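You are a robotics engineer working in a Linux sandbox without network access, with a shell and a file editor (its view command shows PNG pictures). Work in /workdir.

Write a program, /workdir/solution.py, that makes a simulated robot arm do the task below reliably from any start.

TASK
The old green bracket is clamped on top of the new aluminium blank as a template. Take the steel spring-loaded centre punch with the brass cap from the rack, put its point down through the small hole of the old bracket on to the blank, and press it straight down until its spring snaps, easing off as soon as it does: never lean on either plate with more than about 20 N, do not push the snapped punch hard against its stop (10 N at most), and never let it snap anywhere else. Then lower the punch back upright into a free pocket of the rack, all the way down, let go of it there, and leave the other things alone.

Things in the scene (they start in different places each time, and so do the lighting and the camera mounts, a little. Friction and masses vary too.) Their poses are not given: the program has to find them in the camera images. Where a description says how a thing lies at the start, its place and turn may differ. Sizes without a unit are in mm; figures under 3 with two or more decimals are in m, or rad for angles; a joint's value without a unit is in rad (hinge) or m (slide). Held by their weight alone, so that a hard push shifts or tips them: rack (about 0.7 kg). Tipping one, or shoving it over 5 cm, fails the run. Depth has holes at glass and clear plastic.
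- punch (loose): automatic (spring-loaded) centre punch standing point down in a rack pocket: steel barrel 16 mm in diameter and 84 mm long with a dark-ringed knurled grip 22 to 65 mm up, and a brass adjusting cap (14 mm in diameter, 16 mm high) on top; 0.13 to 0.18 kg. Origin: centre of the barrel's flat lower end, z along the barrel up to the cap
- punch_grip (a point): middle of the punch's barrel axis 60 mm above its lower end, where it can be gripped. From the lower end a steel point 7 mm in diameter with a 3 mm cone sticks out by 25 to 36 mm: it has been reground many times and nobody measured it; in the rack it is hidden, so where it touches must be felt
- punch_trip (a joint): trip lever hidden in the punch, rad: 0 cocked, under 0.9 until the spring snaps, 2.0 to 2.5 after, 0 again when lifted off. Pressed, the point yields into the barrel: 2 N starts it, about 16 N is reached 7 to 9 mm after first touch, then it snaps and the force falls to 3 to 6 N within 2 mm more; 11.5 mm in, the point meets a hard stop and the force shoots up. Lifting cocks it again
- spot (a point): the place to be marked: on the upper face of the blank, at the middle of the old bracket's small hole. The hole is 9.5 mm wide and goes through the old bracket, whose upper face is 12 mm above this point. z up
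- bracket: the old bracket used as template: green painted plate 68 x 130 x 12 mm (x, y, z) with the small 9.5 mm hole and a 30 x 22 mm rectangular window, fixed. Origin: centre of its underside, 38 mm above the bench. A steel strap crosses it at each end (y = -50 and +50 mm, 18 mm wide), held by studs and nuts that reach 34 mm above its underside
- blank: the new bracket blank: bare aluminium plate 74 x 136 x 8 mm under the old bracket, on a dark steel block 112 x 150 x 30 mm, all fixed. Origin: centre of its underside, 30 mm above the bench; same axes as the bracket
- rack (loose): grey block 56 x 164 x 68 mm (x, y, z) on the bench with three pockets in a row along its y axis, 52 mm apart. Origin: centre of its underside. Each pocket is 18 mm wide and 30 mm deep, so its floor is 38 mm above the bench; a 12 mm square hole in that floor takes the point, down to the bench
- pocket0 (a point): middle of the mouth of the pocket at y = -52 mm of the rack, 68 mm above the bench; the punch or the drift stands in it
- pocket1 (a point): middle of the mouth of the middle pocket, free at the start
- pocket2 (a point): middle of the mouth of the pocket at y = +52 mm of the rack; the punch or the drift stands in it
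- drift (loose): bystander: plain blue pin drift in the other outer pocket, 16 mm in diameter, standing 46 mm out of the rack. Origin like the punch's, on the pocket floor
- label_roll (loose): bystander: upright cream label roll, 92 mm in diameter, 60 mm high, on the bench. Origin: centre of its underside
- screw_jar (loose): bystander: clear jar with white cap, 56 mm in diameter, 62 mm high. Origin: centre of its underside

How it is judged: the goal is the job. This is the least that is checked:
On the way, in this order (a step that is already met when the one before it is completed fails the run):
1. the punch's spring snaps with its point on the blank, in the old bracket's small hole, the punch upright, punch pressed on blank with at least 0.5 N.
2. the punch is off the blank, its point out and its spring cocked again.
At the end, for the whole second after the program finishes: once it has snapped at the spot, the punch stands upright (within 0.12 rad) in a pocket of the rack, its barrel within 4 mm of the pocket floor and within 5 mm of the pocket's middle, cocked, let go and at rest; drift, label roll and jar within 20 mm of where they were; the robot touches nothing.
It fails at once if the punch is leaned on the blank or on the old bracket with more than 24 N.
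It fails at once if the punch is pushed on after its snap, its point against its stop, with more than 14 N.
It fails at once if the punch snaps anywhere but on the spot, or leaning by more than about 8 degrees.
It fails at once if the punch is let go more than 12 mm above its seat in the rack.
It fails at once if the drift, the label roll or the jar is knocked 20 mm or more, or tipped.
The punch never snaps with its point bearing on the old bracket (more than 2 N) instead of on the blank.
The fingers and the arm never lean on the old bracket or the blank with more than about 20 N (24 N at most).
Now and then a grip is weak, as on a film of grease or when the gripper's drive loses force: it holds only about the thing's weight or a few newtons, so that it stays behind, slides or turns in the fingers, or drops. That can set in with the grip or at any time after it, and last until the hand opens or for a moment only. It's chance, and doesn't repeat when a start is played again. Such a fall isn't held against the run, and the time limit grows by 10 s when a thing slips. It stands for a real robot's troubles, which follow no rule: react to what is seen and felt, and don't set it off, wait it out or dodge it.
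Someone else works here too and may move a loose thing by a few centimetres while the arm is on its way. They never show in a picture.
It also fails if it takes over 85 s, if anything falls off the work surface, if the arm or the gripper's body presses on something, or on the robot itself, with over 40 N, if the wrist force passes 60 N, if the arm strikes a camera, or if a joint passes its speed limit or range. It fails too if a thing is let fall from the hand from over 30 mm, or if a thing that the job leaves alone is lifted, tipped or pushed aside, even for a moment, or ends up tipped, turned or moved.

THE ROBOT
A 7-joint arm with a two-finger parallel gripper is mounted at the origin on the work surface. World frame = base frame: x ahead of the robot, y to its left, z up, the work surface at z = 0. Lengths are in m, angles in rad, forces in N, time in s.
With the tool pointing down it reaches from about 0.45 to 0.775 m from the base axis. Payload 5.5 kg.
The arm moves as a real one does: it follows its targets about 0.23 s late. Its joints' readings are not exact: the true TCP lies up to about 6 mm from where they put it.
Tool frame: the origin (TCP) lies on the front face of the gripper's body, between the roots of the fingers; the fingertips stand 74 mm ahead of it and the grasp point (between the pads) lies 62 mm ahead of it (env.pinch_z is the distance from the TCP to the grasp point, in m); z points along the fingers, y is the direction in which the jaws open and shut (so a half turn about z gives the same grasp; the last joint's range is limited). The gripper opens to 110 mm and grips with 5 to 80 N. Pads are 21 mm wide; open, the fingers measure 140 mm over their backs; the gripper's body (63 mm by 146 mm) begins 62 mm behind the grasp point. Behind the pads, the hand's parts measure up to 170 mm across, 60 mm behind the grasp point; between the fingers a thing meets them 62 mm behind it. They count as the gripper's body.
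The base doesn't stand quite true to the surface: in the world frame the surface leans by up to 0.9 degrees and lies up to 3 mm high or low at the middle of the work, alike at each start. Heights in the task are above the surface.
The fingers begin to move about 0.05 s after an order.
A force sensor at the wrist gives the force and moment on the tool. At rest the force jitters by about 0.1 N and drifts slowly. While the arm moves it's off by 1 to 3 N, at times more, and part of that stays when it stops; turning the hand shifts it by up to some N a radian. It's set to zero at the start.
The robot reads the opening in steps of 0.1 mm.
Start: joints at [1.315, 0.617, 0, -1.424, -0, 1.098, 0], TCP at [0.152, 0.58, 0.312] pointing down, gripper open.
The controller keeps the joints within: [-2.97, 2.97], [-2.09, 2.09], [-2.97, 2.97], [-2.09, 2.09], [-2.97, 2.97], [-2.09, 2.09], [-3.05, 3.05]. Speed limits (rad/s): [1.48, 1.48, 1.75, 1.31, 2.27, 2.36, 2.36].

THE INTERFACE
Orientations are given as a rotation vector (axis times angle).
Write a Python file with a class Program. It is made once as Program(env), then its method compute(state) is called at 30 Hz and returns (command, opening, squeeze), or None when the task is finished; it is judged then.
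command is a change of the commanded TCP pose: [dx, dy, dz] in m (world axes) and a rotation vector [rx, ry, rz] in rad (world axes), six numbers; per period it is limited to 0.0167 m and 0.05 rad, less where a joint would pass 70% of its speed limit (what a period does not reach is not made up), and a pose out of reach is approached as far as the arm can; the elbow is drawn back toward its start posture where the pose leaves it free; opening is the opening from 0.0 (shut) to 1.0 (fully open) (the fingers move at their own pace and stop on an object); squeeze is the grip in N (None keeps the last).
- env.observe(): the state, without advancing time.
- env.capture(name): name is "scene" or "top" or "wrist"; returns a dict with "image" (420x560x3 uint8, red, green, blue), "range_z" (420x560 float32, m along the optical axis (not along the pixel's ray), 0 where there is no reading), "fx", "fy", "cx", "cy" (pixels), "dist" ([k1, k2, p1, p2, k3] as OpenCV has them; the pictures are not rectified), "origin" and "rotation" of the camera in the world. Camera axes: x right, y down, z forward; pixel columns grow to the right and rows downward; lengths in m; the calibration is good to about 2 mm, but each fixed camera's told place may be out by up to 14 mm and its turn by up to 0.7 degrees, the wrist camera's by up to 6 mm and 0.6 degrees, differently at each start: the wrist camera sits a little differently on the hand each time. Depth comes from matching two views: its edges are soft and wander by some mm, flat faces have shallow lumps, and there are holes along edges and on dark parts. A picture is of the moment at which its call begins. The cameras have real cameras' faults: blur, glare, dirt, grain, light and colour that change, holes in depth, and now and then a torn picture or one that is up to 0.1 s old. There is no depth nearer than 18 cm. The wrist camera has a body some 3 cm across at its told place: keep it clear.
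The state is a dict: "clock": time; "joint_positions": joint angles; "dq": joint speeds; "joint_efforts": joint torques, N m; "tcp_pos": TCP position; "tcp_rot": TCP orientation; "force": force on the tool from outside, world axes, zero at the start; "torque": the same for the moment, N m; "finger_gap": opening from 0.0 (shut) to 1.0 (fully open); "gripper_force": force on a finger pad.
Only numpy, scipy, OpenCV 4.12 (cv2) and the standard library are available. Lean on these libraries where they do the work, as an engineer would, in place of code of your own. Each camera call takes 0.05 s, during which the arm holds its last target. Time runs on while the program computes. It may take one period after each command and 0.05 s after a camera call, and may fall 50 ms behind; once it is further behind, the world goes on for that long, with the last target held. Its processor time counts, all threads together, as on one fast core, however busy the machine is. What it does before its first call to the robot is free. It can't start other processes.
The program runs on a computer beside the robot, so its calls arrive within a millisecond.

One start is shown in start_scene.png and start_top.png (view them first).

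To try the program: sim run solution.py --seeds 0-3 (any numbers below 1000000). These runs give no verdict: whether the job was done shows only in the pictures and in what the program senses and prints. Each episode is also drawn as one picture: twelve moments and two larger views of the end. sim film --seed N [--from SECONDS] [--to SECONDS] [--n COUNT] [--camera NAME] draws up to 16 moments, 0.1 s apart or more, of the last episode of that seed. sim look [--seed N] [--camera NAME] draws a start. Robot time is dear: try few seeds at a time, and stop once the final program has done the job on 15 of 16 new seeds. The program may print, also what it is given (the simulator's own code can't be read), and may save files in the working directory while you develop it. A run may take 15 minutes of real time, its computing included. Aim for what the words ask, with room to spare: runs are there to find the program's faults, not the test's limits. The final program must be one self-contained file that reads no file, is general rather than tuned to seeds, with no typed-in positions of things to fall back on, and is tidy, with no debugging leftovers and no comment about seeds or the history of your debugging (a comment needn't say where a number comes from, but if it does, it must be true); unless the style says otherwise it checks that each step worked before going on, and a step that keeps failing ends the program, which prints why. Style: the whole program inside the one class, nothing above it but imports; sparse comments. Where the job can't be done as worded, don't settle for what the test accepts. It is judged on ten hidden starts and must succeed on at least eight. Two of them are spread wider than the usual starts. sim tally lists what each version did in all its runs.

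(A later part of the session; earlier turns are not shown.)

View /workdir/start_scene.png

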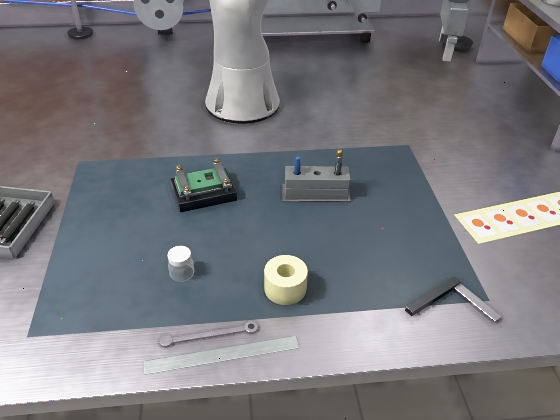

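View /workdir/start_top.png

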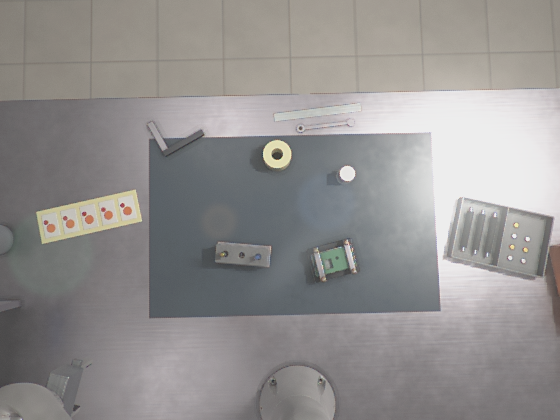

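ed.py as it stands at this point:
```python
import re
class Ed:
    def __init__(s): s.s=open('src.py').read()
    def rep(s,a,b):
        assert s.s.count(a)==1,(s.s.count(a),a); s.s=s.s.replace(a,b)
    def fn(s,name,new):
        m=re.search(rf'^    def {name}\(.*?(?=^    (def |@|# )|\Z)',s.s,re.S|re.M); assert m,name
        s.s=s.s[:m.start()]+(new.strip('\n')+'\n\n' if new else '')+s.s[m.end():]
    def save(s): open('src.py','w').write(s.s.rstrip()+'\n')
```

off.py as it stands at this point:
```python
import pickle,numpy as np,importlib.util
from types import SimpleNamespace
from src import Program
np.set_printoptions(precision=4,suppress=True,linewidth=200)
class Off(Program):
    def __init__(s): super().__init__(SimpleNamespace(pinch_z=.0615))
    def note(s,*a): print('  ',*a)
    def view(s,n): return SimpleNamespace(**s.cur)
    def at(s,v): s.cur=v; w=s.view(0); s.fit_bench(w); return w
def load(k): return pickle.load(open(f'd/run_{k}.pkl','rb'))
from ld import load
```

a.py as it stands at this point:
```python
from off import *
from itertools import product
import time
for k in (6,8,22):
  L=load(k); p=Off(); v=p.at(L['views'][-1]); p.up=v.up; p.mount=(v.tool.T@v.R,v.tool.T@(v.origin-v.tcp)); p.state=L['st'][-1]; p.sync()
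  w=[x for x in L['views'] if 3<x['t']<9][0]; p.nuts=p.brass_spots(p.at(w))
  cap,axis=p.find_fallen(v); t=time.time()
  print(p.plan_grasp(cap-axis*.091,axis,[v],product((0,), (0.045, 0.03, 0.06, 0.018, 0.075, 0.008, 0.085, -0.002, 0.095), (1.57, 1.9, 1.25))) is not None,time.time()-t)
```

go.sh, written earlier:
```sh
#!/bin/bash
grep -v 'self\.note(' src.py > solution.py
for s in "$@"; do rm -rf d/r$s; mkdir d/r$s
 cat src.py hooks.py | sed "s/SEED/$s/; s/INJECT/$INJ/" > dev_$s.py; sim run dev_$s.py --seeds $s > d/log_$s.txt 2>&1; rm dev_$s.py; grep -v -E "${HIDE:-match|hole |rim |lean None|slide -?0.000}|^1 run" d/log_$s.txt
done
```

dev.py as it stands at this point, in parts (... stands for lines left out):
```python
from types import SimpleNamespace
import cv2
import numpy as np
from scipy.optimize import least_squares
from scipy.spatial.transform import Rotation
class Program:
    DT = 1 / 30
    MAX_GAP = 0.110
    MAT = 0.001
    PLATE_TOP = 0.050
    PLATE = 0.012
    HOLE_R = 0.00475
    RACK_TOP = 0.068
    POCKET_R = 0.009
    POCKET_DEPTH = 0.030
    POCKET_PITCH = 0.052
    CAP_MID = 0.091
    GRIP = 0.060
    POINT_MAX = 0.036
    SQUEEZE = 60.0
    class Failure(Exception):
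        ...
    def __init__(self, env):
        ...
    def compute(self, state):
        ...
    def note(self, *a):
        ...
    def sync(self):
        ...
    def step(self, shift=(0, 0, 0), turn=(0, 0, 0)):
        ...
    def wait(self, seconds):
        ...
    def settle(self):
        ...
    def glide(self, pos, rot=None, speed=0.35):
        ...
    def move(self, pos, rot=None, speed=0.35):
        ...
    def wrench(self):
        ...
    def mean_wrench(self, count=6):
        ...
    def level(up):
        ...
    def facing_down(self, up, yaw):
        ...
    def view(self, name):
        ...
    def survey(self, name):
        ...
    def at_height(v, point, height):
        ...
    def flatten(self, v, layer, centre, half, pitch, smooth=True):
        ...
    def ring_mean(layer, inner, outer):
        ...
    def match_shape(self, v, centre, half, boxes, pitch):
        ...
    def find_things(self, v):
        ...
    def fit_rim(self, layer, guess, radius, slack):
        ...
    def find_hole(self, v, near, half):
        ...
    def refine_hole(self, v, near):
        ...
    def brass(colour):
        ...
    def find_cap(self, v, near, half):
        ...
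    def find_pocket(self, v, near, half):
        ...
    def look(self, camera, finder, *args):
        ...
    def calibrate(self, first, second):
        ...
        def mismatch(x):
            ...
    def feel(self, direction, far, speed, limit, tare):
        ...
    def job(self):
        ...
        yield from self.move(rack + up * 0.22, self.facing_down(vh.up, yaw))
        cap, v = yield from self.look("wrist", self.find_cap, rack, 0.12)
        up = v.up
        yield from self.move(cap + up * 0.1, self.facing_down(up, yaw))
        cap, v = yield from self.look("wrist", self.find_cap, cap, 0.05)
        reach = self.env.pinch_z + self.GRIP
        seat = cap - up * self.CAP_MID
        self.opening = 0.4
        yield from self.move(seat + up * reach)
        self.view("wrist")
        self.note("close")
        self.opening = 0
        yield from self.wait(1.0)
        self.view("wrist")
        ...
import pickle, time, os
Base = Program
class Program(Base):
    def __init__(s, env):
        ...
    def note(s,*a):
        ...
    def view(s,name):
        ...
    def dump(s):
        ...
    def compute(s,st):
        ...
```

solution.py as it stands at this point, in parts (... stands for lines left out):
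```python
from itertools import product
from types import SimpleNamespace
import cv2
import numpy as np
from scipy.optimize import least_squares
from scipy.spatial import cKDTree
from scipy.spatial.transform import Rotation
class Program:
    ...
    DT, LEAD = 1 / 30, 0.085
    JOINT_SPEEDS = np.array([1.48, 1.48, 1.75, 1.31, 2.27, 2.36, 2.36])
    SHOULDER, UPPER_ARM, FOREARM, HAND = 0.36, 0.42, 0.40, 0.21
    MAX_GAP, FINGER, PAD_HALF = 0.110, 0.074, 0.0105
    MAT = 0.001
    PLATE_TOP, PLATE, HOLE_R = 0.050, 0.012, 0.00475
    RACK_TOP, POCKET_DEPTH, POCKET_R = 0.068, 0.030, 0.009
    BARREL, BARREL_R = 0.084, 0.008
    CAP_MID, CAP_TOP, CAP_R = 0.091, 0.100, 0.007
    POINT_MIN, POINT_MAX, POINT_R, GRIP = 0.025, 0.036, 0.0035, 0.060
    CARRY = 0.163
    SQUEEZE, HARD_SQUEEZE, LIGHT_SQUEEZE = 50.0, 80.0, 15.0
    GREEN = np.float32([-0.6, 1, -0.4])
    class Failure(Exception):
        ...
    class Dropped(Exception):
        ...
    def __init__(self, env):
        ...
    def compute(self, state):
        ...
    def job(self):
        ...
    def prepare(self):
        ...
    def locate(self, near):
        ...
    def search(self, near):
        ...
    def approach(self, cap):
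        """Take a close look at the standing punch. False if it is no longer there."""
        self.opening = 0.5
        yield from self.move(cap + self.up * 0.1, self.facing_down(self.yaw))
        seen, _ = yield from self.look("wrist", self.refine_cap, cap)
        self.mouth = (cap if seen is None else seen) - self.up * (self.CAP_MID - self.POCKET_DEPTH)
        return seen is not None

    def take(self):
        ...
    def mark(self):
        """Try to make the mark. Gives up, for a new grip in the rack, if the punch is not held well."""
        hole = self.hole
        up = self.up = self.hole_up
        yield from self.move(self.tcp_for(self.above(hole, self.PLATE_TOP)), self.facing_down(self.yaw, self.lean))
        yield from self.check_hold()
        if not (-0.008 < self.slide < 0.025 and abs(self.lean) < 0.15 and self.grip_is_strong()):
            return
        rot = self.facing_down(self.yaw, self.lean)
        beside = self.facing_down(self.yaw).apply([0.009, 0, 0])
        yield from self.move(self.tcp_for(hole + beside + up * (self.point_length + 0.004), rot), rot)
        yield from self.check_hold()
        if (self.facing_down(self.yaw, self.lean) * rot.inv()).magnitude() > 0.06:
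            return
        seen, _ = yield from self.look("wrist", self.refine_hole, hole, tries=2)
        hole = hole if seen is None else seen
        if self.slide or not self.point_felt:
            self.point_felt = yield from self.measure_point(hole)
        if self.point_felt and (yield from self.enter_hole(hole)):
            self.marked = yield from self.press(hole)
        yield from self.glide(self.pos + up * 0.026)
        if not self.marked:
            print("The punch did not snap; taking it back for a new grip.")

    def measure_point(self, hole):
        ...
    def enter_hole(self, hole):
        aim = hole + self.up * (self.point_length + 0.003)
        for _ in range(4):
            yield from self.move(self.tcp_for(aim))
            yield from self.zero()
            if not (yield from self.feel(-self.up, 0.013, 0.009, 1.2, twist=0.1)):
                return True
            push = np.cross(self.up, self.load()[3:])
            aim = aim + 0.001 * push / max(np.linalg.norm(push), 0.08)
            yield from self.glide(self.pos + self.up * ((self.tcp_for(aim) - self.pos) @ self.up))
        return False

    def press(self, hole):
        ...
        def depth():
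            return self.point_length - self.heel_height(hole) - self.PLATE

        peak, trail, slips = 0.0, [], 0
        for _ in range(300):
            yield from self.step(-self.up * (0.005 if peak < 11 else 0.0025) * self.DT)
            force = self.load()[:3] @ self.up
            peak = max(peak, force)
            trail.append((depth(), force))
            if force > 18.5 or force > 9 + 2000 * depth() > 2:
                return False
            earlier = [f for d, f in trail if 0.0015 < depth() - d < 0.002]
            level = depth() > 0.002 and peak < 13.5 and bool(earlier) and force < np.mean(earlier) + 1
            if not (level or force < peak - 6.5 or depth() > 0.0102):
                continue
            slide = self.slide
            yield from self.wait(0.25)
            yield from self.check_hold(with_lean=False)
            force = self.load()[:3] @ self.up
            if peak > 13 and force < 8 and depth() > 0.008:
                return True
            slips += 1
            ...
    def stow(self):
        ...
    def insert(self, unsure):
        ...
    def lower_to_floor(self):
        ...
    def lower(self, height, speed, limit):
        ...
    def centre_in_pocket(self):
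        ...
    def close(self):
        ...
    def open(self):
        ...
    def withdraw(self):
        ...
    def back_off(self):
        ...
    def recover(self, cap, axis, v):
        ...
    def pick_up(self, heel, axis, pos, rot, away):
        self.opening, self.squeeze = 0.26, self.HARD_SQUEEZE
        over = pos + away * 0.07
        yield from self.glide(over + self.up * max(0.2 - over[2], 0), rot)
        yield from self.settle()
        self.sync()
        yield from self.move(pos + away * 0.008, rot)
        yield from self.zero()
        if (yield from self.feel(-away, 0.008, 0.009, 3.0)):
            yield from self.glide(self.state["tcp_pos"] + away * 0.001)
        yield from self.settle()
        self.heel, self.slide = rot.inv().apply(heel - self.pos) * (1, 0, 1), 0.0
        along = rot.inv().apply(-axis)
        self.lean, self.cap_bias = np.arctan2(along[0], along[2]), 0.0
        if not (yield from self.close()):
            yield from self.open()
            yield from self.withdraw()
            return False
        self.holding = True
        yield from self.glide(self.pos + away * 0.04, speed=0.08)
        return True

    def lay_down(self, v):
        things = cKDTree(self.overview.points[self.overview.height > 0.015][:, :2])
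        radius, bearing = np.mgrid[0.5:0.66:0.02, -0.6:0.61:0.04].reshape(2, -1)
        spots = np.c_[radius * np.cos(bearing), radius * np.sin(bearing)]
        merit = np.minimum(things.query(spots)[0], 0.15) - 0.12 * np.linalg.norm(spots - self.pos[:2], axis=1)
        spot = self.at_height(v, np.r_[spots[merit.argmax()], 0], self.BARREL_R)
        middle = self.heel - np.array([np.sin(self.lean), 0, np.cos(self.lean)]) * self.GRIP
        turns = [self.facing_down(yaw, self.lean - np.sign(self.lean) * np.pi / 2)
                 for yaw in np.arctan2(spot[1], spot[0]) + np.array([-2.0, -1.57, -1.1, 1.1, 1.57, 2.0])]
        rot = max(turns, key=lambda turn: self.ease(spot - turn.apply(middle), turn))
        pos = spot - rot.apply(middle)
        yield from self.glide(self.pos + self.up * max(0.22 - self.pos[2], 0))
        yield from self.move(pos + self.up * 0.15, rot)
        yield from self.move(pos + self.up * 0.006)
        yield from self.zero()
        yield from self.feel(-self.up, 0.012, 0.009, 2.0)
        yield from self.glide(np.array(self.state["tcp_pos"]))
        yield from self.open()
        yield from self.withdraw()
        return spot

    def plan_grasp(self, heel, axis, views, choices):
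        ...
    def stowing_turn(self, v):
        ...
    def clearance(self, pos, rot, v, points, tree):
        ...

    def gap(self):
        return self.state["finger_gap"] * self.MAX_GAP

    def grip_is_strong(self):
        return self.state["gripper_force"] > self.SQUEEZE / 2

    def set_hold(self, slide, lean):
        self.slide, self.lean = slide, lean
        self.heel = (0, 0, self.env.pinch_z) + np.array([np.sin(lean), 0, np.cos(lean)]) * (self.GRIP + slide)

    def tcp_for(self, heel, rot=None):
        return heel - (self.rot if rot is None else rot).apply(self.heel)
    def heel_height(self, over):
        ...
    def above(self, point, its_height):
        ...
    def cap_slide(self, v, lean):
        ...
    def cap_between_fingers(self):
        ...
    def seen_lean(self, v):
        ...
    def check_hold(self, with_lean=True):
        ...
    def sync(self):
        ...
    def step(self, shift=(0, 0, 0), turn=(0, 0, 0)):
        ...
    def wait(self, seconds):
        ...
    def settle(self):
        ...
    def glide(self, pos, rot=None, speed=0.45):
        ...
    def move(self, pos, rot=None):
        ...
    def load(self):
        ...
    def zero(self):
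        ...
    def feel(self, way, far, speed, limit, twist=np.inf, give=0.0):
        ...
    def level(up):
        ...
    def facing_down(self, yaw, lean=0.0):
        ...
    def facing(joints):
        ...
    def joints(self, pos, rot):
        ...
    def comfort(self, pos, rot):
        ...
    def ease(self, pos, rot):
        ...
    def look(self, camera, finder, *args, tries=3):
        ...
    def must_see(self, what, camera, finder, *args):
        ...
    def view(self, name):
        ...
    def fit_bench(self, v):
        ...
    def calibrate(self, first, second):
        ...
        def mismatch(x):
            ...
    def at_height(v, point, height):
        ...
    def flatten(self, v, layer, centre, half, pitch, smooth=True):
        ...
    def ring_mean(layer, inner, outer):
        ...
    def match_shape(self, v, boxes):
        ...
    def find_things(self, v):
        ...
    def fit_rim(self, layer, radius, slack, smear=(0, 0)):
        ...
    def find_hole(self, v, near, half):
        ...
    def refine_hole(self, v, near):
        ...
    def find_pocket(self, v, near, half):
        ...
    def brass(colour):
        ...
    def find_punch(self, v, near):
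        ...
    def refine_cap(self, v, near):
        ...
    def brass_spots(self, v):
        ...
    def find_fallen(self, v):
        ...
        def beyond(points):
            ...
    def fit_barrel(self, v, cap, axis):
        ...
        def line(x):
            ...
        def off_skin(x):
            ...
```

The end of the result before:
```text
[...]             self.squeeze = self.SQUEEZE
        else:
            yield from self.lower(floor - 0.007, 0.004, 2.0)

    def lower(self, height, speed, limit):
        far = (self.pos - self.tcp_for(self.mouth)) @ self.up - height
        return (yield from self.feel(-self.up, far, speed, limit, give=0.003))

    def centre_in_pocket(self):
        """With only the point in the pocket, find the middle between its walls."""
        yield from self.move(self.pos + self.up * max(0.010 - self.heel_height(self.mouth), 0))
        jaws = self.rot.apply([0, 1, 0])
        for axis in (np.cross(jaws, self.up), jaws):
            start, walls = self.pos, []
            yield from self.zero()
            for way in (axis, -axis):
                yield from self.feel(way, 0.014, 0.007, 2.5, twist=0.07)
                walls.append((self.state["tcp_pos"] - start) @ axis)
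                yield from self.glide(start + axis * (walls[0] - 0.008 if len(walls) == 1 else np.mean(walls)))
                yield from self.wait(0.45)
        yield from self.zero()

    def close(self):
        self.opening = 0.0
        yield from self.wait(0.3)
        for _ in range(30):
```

```bash
cd /workdir; python3 - <<'E'
from ed import Ed
e=Ed()
e.rep("self.feel(-away, 0.008, 0.009, 3.0)","self.feel(-away, 0.005, 0.005, 2.5)")
e.rep("self.move(pos + away * 0.008, rot)","self.move(pos + away * 0.005, rot)")
e.rep("self.move(pos + self.up * 0.006)","self.move(pos + self.up * 0.004)")
e.rep("self.feel(-self.up, 0.012, 0.009, 2.0)","self.feel(-self.up, 0.009, 0.005, 2.0)")
e.rep("if force > 18.5 or force > 9 + 2000 * depth() > 2:","if force > np.clip(9 + 2000 * depth(), 3, 18.5):")
e.rep("self.opening = 0.5","self.opening = 0.4")
e.rep("""        if (self.facing_down(self.yaw, self.lean) * rot.inv()).magnitude() > 0.06:
""","""        if not self.upright():
""")
e.rep("""            yield from self.move(self.tcp_for(aim))
""","""            yield from self.move(self.tcp_for(aim))
            yield from self.check_hold()
            if not self.upright():
                return False
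            if np.linalg.norm(self.tcp_for(aim) - self.pos) > 0.0008:
                continue
""")
e.rep("""    def set_hold(""",'''    def upright(self):
        return (self.facing_down(self.yaw, self.lean) * self.rot.inv()).magnitude() < 0.06

    def set_hold(''')
e.rep("""depth() > 0.008:
                return True""","""depth() > 0.008:
                print(f"The spring snapped at {peak:.1f} N; eased off at {force:.1f} N, {depth() * 1000:.1f} mm in.")
                return True""")
e.save()
E
./go.sh; grep -n -i -E "note|seed|debug" solution.py; awk 'length>120' solution.py; wc -l solution.py
python3 - <<'E'
import re
s=open('/workdir/solution.py').read()
for n in re.findall(r'def (\w+)',s)+re.findall(r'\b([A-Z_]{3,})\b',s):
    if len(re.findall(rf'\b{n}\b',s))<2: print('unused',n)
E
sim run solution.py --seeds 100-105
```

```text
992 solution.py
unused __init__
unused compute
unused WARP_INVERSE_MAP
unused BORDER_CONSTANT
seed 100: ran (40.6 s, 0.05 s of it while the program computed)
  peaks (forces smoothed over 0.04 s; joint_speed as a share of its limit): {'wrist_N': 14.65, 'joint_speed': 0.5}
  printed:
    The spring snapped at 16.8 N; eased off at 5.0 N, 10.2 mm in.
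    Done: the spot is marked and the punch stands in the rack.
seed 101: ran (40.4 s, 0.12 s of it while the program computed)
  peaks (forces smoothed over 0.04 s; joint_speed as a share of its limit): {'wrist_N': 14.64, 'joint_speed': 0.53}
  printed:
    The spring snapped at 16.5 N; eased off at 4.0 N, 10.5 mm in.
    Done: the spot is marked and the punch stands in the rack.
seed 102: ran (39.63 s, 0.12 s of it while the program computed)
  peaks (forces smoothed over 0.04 s; joint_speed as a share of its limit): {'wrist_N': 14.95, 'joint_speed': 0.5}
  printed:
    The spring snapped at 16.1 N; eased off at 4.2 N, 10.5 mm in.
    Done: the spot is marked and the punch stands in the rack.
seed 103: ran (40.02 s, 0.07 s of it while the program computed)
  peaks (forces smoothed over 0.04 s; joint_speed as a share of its limit): {'wrist_N': 14.86, 'joint_speed': 0.49}
  printed:
    The spring snapped at 17.0 N; eased off at 5.0 N, 10.3 mm in.
    Done: the spot is marked and the punch stands in the rack.
seed 104: ran (39.79 s, 0.14 s of it while the program computed)
  peaks (forces smoothed over 0.04 s; joint_speed as a share of its limit): {'wrist_N': 14.93, 'joint_speed': 0.51}
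  printed:
    The spring snapped at 16.6 N; eased off at 4.4 N, 10.6 mm in.
    Done: the spot is marked and the punch stands in the rack.
seed 105: ran (38.44 s, 0.06 s of it while the program computed)
  peaks (forces smoothed over 0.04 s; joint_speed as a share of its limit): {'wrist_N': 14.58, 'joint_speed': 0.51}
  printed:
    The spring snapped at 16.8 N; eased off at 4.8 N, 10.4 mm in.
    Done: the spot is marked and the punch stands in the rack.
seed 100 drawn, picture: /workdir/pics/film_38_100.png
seed 101 drawn, picture: /workdir/pics/film_38_101.png
seed 102 drawn, picture: /workdir/pics/film_38_102.png
seed 103 drawn, picture: /workdir/pics/film_38_103.png
seed 104 drawn, picture: /workdir/pics/film_38_104.png
seed 105 drawn, picture: /workdir/pics/film_38_105.png
6 run
```

View /workdir/pics/film_38_101.png

```bash
cd /workdir; sim run solution.py --seeds 106-110
```

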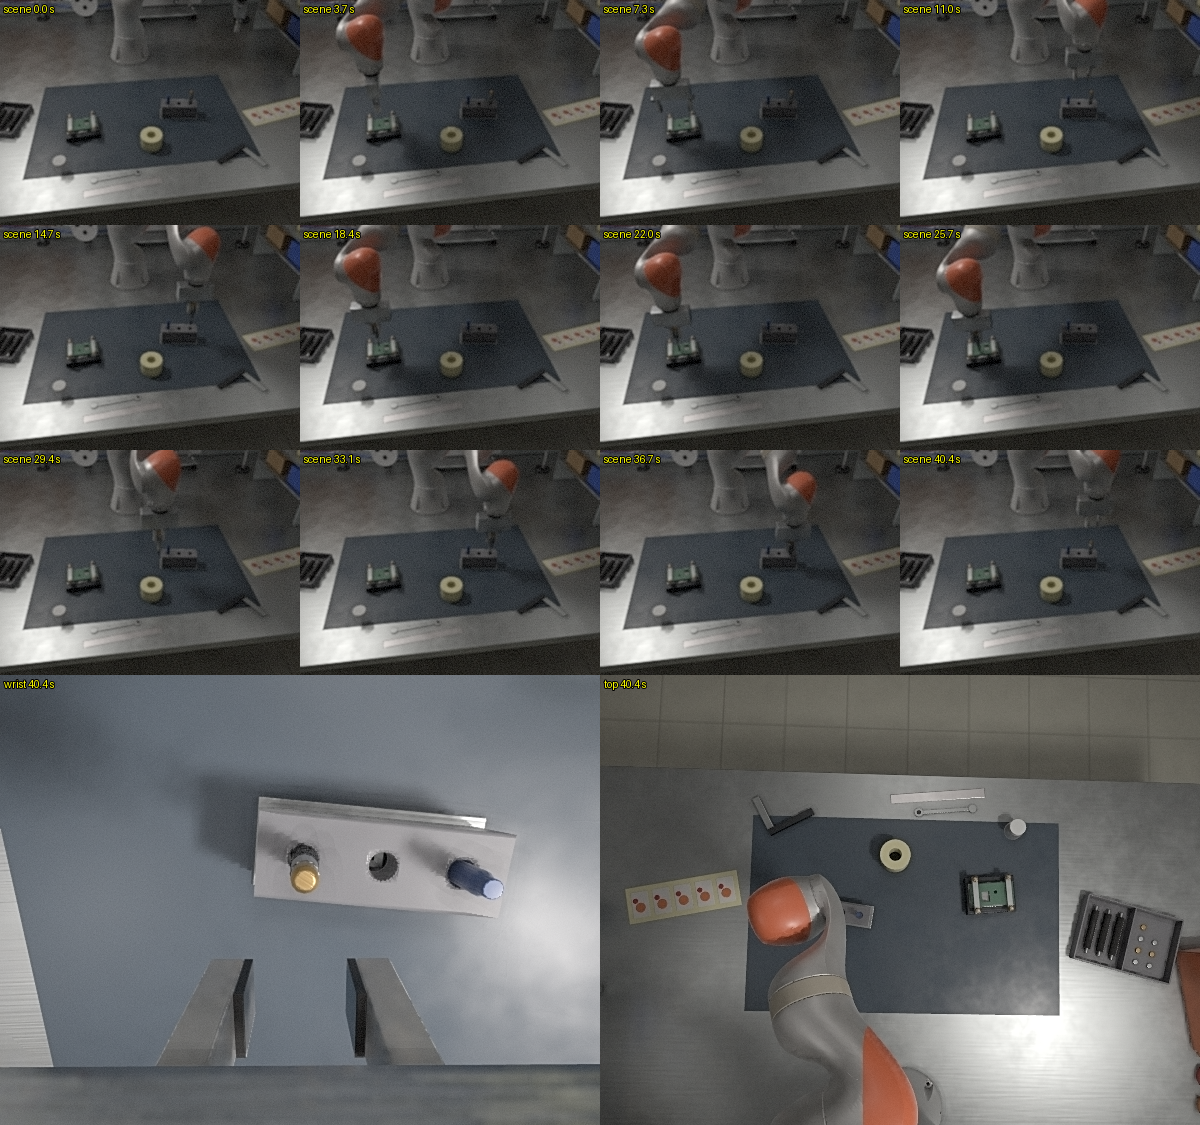

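```text
seed 106: ran (40.33 s, 0.05 s of it while the program computed)
  peaks (forces smoothed over 0.04 s; joint_speed as a share of its limit): {'wrist_N': 14.57, 'joint_speed': 0.51}
  printed:
    The spring snapped at 16.5 N; eased off at 4.3 N, 10.5 mm in.
    Done: the spot is marked and the punch stands in the rack.
seed 107: ran (39.93 s, 0.07 s of it while the program computed)
  peaks (forces smoothed over 0.04 s; joint_speed as a share of its limit): {'wrist_N': 14.54, 'joint_speed': 0.51}
  printed:
    The spring snapped at 16.1 N; eased off at 4.3 N, 10.5 mm in.
    Done: the spot is marked and the punch stands in the rack.
seed 108: ran (38.53 s, 0.07 s of it while the program computed)
  peaks (forces smoothed over 0.04 s; joint_speed as a share of its limit): {'wrist_N': 14.64, 'joint_speed': 0.5}
  printed:
    The spring snapped at 16.3 N; eased off at 4.7 N, 10.4 mm in.
    Done: the spot is marked and the punch stands in the rack.
seed 109: ran (40.98 s, 0.08 s of it while the program computed)
  peaks (forces smoothed over 0.04 s; joint_speed as a share of its limit): {'wrist_N': 14.85, 'joint_speed': 0.51}
  printed:
    The grip is weak; gripping again.
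    The spring snapped at 16.8 N; eased off at 4.6 N, 10.3 mm in.
    Done: the spot is marked and the punch stands in the rack.
seed 110: ran (39.98 s, 0.07 s of it while the program computed)
  peaks (forces smoothed over 0.04 s; joint_speed as a share of its limit): {'wrist_N': 14.71, 'joint_speed': 0.53}
  printed:
    The spring snapped at 16.9 N; eased off at 4.5 N, 10.6 mm in.
    Done: the spot is marked and the punch stands in the rack.
seed 106 drawn, picture: /workdir/pics/film_43_106.png
seed 107 drawn, picture: /workdir/pics/film_43_107.png
seed 108 drawn, picture: /workdir/pics/film_43_108.png
seed 109 drawn, picture: /workdir/pics/film_43_109.png
seed 110 drawn, picture: /workdir/pics/film_43_110.png
5 run
```

```bash
cd /workdir; sim run solution.py --seeds 111-115; sim tally | tail -40; python3 - <<'E'
import cv2,glob,numpy as np
T=[]
for s in range(100,116):
    im=cv2.imread(glob.glob(f'pics/film_*_{s}.png')[0])
    T.append(np.hstack([cv2.resize(np.vstack([im[:225,:300],im[450:675,900:]]),(200,300)),cv2.resize(im[675:,:600],(280,300))]))
cv2.imwrite('d/end.png',np.vstack([np.hstack(T[i:i+4]) for i in range(0,16,4)]))
E
```

View /workdir/d/end.png

```text
seed 111: ran (39.6 s, 0.12 s of it while the program computed)
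  peaks (forces smoothed over 0.04 s; joint_speed as a share of its limit): {'wrist_N': 14.82, 'joint_speed': 0.5}
  printed:
    The spring snapped at 16.1 N; eased off at 4.2 N, 10.5 mm in.
    Done: the spot is marked and the punch stands in the rack.
seed 112: ran (38.53 s, 0.07 s of it while the program computed)
  peaks (forces smoothed over 0.04 s; joint_speed as a share of its limit): {'wrist_N': 14.68, 'joint_speed': 0.5}
  printed:
    The spring snapped at 17.0 N; eased off at 4.6 N, 10.4 mm in.
    Done: the spot is marked and the punch stands in the rack.
seed 113: ran (39.55 s, 0.07 s of it while the program computed)
  peaks (forces smoothed over 0.04 s; joint_speed as a share of its limit): {'wrist_N': 14.73, 'joint_speed': 0.51}
  printed:
    The spring snapped at 16.6 N; eased off at 4.4 N, 10.5 mm in.
    Done: the spot is marked and the punch stands in the rack.
seed 114: ran (39.83 s, 0.06 s of it while the program computed)
  peaks (forces smoothed over 0.04 s; joint_speed as a share of its limit): {'wrist_N': 3.03, 'joint_speed': 0.51}
  printed:
    Stopped: the punch could not be gripped and snapped on the spot in seven tries.
seed 115: ran (39.63 s, 0.08 s of it while the program computed)
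  peaks (forces smoothed over 0.04 s; joint_speed as a share of its limit): {'wrist_N': 14.98, 'joint_speed': 0.52}
  printed:
    The spring snapped at 16.4 N; eased off at 3.8 N, 10.5 mm in.
    Done: the spot is marked and the punch stands in the rack.
seed 111 drawn, picture: /workdir/pics/film_48_111.png
seed 112 drawn, picture: /workdir/pics/film_48_112.png
seed 113 drawn, picture: /workdir/pics/film_48_113.png
seed 114 drawn, picture: /workdir/pics/film_48_114.png
seed 115 drawn, picture: /workdir/pics/film_48_115.png
5 run
versions 1-18: 21 runs
version 19, dev_11.py: 1 runs, on seeds 11; peak wrist force 15 N, highest fall 0 mm, largest shift of a thing to be left alone 0 mm
version 20, dev_12.py: 1 runs, on seeds 12; peak wrist force 15 N, highest fall 0 mm, largest shift of a thing to be left alone 0 mm
version 21, dev_13.py: 1 runs, on seeds 13; peak wrist force 15 N, highest fall 0 mm, largest shift of a thing to be left alone 0 mm
version 22, dev_14.py: 1 runs, on seeds 14; peak wrist force 15 N, highest fall 0 mm, largest shift of a thing to be left alone 0 mm
version 23, dev_15.py: 1 runs, on seeds 15; peak wrist force 15 N, highest fall 0 mm, largest shift of a thing to be left alone 0 mm
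version 24, dev_16.py: 1 runs, on seeds 16; peak wrist force 15 N, highest fall 0 mm, largest shift of a thing to be left alone 0 mm
version 25, dev_17.py: 1 runs, on seeds 17; peak wrist force 15 N, highest fall 0 mm, largest shift of a thing to be left alone 0 mm
version 26, dev_20.py: 1 runs, on seeds 20; peak wrist force 15 N, highest fall 6 mm, largest shift of a thing to be left alone 0 mm
version 27, dev_21.py: 1 runs, on seeds 21; peak wrist force 15 N, highest fall 4 mm, largest shift of a thing to be left alone 0 mm
version 28, dev_22.py: 1 runs, on seeds 22; peak wrist force 14 N, highest fall 112 mm, largest shift of a thing to be left alone 1 mm
version 29, dev_22.py: 1 runs, on seeds 22; peak wrist force 27 N, highest fall 102 mm, largest shift of a thing to be left alone 1 mm
version 30, solution.py as it stands: 16 runs, on seeds 100-115; peak wrist force 15 N, highest fall 0 mm, largest shift of a thing to be left alone 0 mm
```

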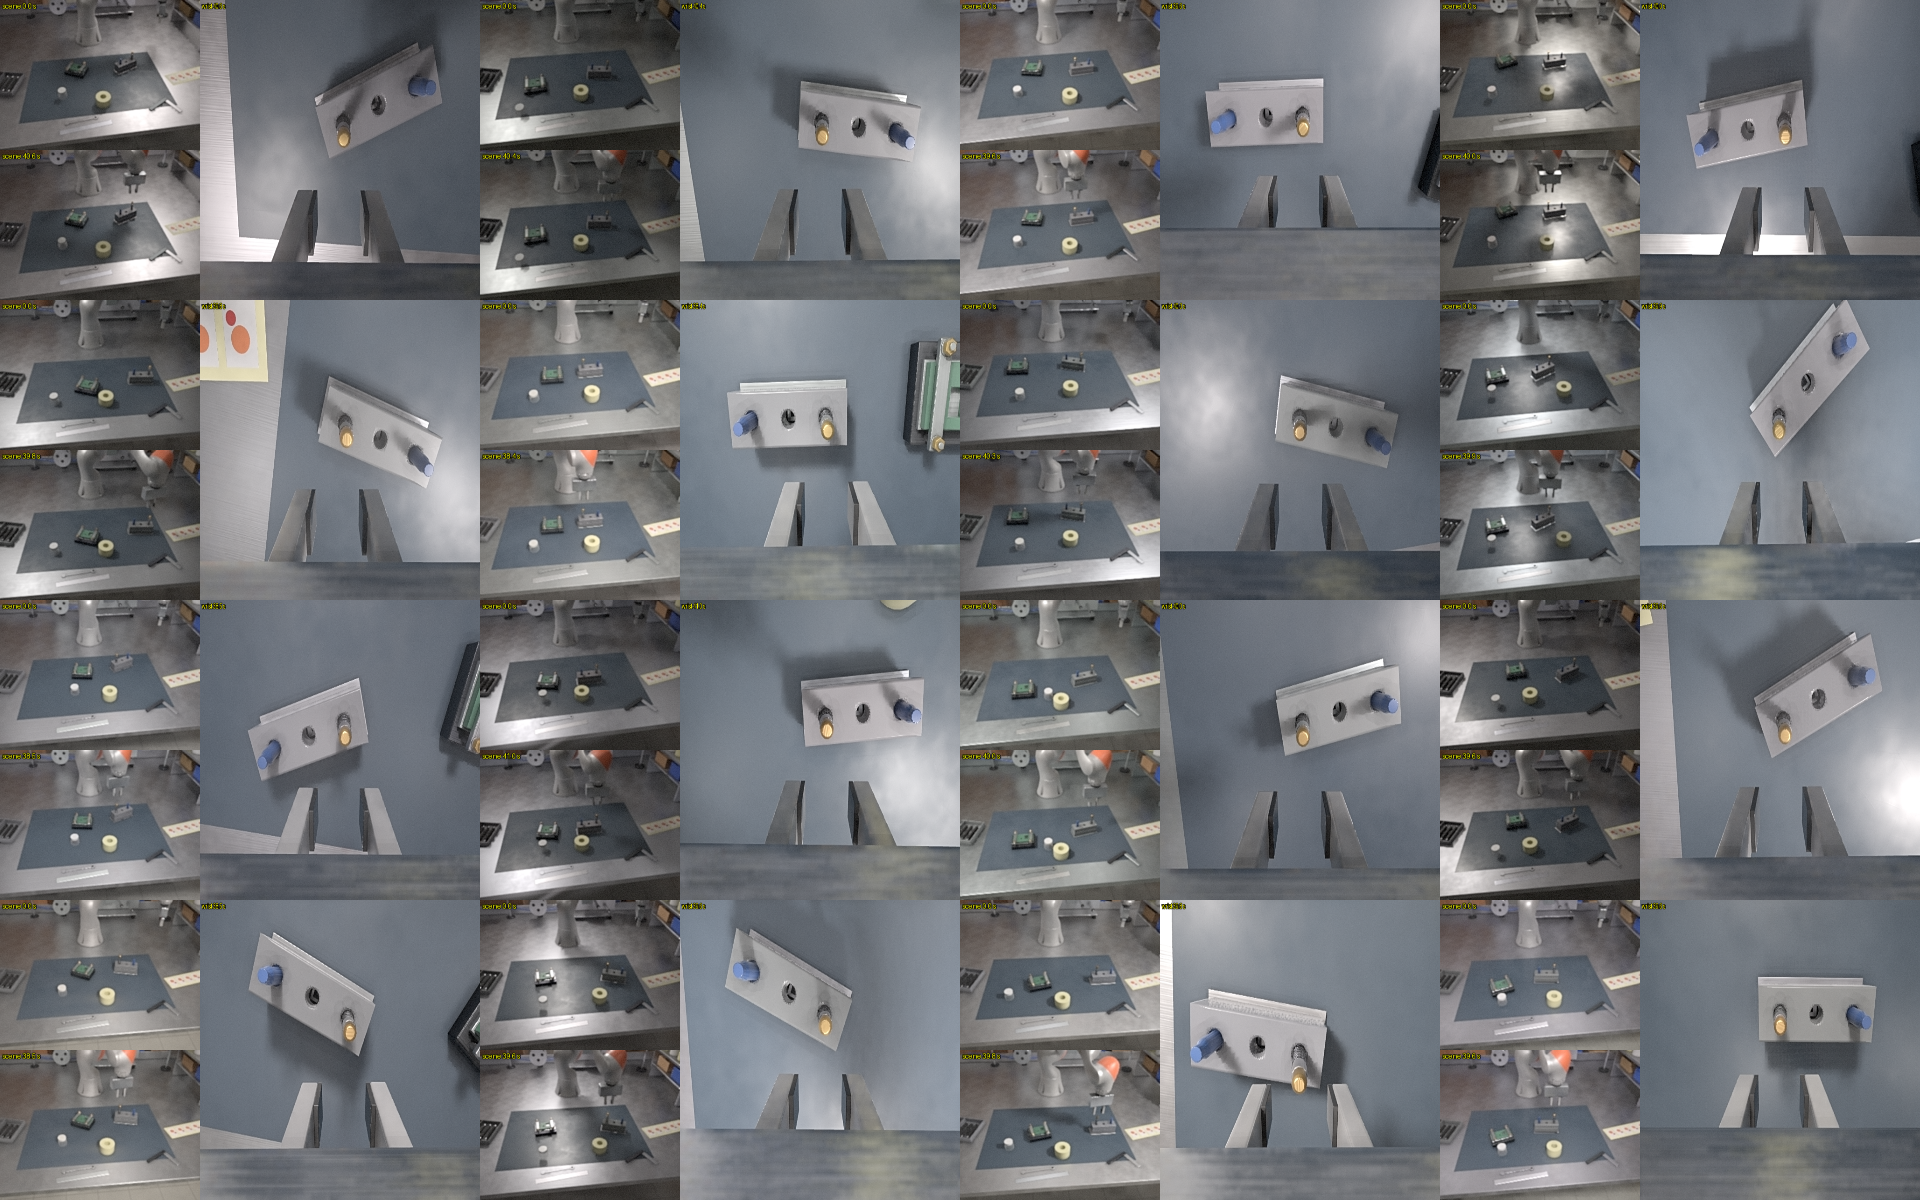

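```bash
cd /workdir; sim film --seed 114 --from 11.5 --to 14.5 --n 9 --camera wrist; cp $(ls -t pics/part_*_114.png | head -1) d/f.png; sed -n '/def cap_slide/,/def seen_lean/p;/def calibrate/,/return True/p' solution.py
```

View /workdir/d/f.png

```text
picture: /workdir/pics/part_2_114.png
    def cap_slide(self, v, lean):
        """How much farther out than in a true grip the cap's lower edge is seen, or None."""
        R, origin = self.mount
        along, facing = np.array([np.sin(lean), 0, np.cos(lean)]), np.array([-np.cos(lean), 0, np.sin(lean)])
        slides = np.arange(-0.025, 0.055, 0.0001)
        line = (0, 0, self.env.pinch_z) + np.outer(self.GRIP - self.BARREL + slides, along)
        around = np.linspace(-0.5, 0.5, 11)[:, None]
        skin = line[:, None] + self.CAP_R * (facing * np.cos(around) + np.sin(around) * (0, 1, 0))
        pixels = (skin - origin) @ R @ v.K.T
        strip = cv2.remap(v.image, (pixels[..., :2] / pixels[..., 2:]).astype(np.float32), None, cv2.INTER_LINEAR)
        profile = np.median(self.brass(strip), axis=1)
        drop = np.correlate(profile, np.repeat([1, -1], 25) / 25, "valid")
        return slides[drop.argmax() + 25] if drop.max() > 0.04 else None

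    def cap_between_fingers(self):
        for _ in range(3):
            seen = self.cap_slide(self.view("wrist"), 0.0)
            yield from self.step()
            if seen is not None and abs(seen) < 0.003:
                self.cap_bias = seen
                return True
        return False

    def seen_lean(self, v):
    def calibrate(self, first, second):
        """Two sightings of the hole, the hand turned in between, give the camera's seat on the hand."""
        def mismatch(x):
            turn = Rotation.from_rotvec([x[0], x[1], 0]).as_matrix()
            seen = []
            for hole, v in (first, second):
                fix = v.tool @ turn @ v.tool.T
                seen.append(np.r_[v.origin + v.tool[:, :2] @ x[2:] + fix @ (hole - v.origin), fix @ v.up])
            return (seen[0] - seen[1]) * 1000

        fit = least_squares(mismatch, np.zeros(4))
        if np.linalg.norm(fit.x[:2]) > 0.025 or np.linalg.norm(fit.x[2:]) > 0.012:
            return False
        v = second[1]
        self.cam_turn = Rotation.from_rotvec(np.r_[fit.x[:2], 0]).as_matrix()
        R, origin = self.cam_turn @ v.tool.T @ v.R, v.tool.T @ (v.origin - v.tcp)
        # The fingers are too near to have depth: where their outline ends gives the shift along the tool.
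        shifts = np.arange(-0.012, 0.012, 0.0002)
        tips = np.array([[(-self.PAD_HALF, side * y, self.FINGER - shift) for side in (-1, 1)
                          for y in (0.059, 0.061, 0.063, 0.065)] for shift in shifts])
        pixels = (tips - origin - np.r_[fit.x[2:], 0]) @ R @ v.K.T
        pixels = (pixels[..., :2] / pixels[..., 2:]).astype(np.float32)
        clear = cv2.remap(np.maximum(v.depth, first[1].depth), pixels, None, cv2.INTER_NEAREST) > 0
        along = shifts[np.cumsum(clear.mean(axis=1) - 0.4).argmax()]
        self.cam_shift = np.r_[fit.x[2:], along if abs(along) < 0.009 else 0]
        self.mount = (R, origin + self.cam_shift)
        return True
```

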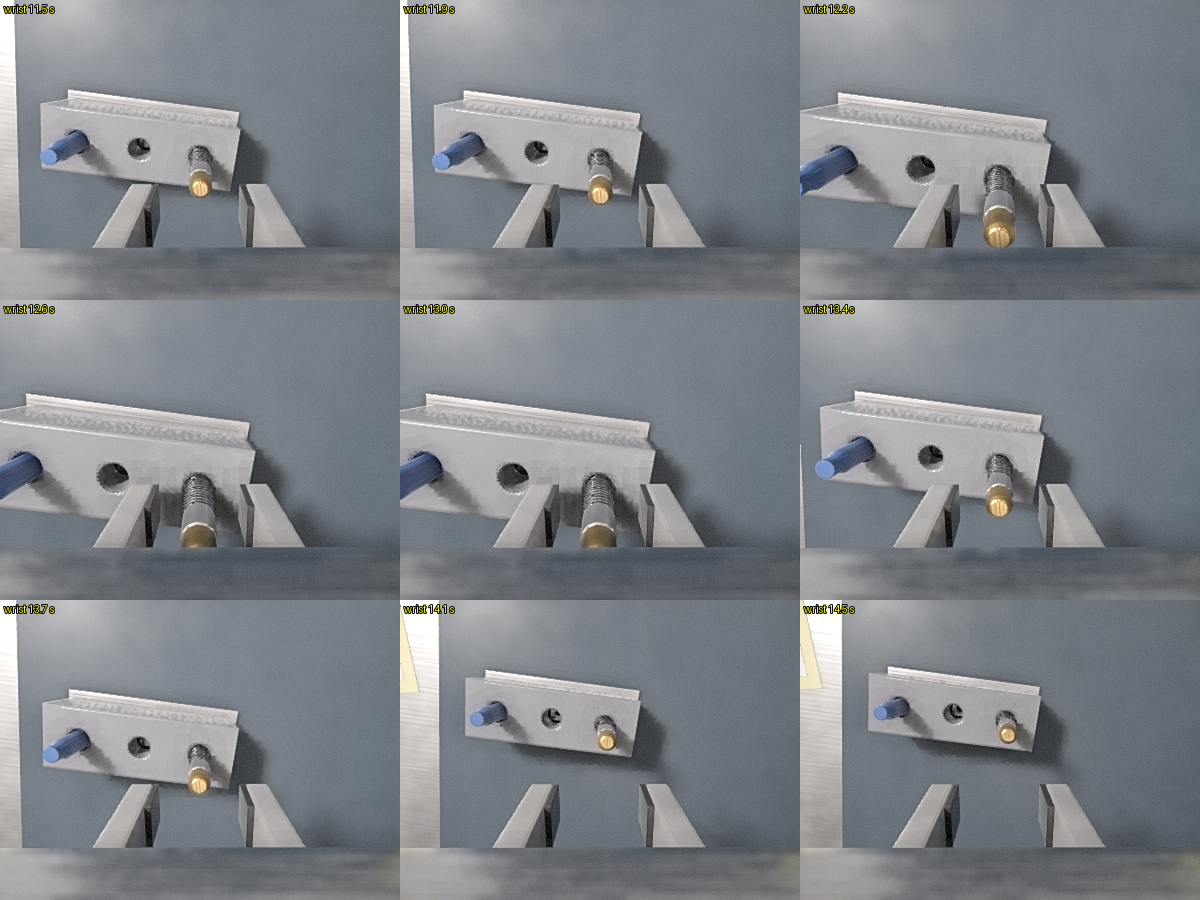

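```bash
cd /workdir; cat > a.py <<'E'
from off import *
import cv2
im=cv2.imread('d/f.png')[300:600,:400,::-1]
print('114 film column, rows 200..298:',np.median(Program.brass(im)[200:300:3,193:206],axis=1).round(2))
oc=np.correlate; keep=[]
def c(*a): r=oc(*a); keep.append(r); return r
np.correlate=c
for k in (6,7,8,9,10,11,12,13,14,15,16,17,20,21,22):
    L=load(k); t=[t for t,a in L['notes'] if a[0]=='drop'][0]; v=SimpleNamespace(**min(L['views'],key=lambda v:abs(v['t']-t)))
    p=Off(); p.note=lambda*a:0; p.mount=(v.tool.T@v.R,v.tool.T@(v.origin-v.tcp)); p.cap_slide(v,0); d=keep[-1]; x=np.arange(len(d))*.1-22.5
    o=np.where(abs(x)>4,d,-1); print(k,d[abs(x)<3].max().round(2),'rival',o.max().round(2),'at',x[o.argmax()].round())
E
python3 a.py
```

```text
114 film column, rows 200..298: [-0.01 -0.01 -0.01 -0.01 -0.01 -0.01 -0.01  0.01  0.05  0.18  0.21  0.21  0.21  0.22  0.25  0.18  0.03 -0.06 -0.08 -0.09 -0.09 -0.08 -0.07 -0.07 -0.07 -0.06 -0.06 -0.06 -0.06 -0.05 -0.05 -0.05 -0.06
 -0.07]
6 0.09 rival 0.04 at 43.0
7 0.2 rival 0.11 at -12.0
8 0.27 rival 0.04 at -13.0
9 0.19 rival 0.04 at -13.0
10 0.3 rival 0.06 at -12.0
11 0.28 rival 0.05 at -12.0
12 0.28 rival 0.06 at -12.0
13 0.29 rival 0.06 at -12.0
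14 0.27 rival 0.05 at -13.0
15 0.29 rival 0.06 at -12.0
16 0.25 rival 0.06 at -12.0
17 0.27 rival 0.05 at -11.0
20 0.33 rival 0.07 at -12.0
21 0.35 rival 0.04 at -11.0
22 0.31 rival 0.06 at -13.0
```

```bash
cd /workdir; rm -rf d __pycache__ a.py z.py ed.py ex0.py ex1.py mont.py off.py ld.py plot.py views.py hooks.py go.sh dev.py src.py; ls; sim tally | tail -1
```

```text
pics
solution.py
start_scene.png
start_top.png
version 30, solution.py as it stands: 16 runs, on seeds 100-115; peak wrist force 15 N, highest fall 0 mm, largest shift of a thing to be left alone 0 mm
```

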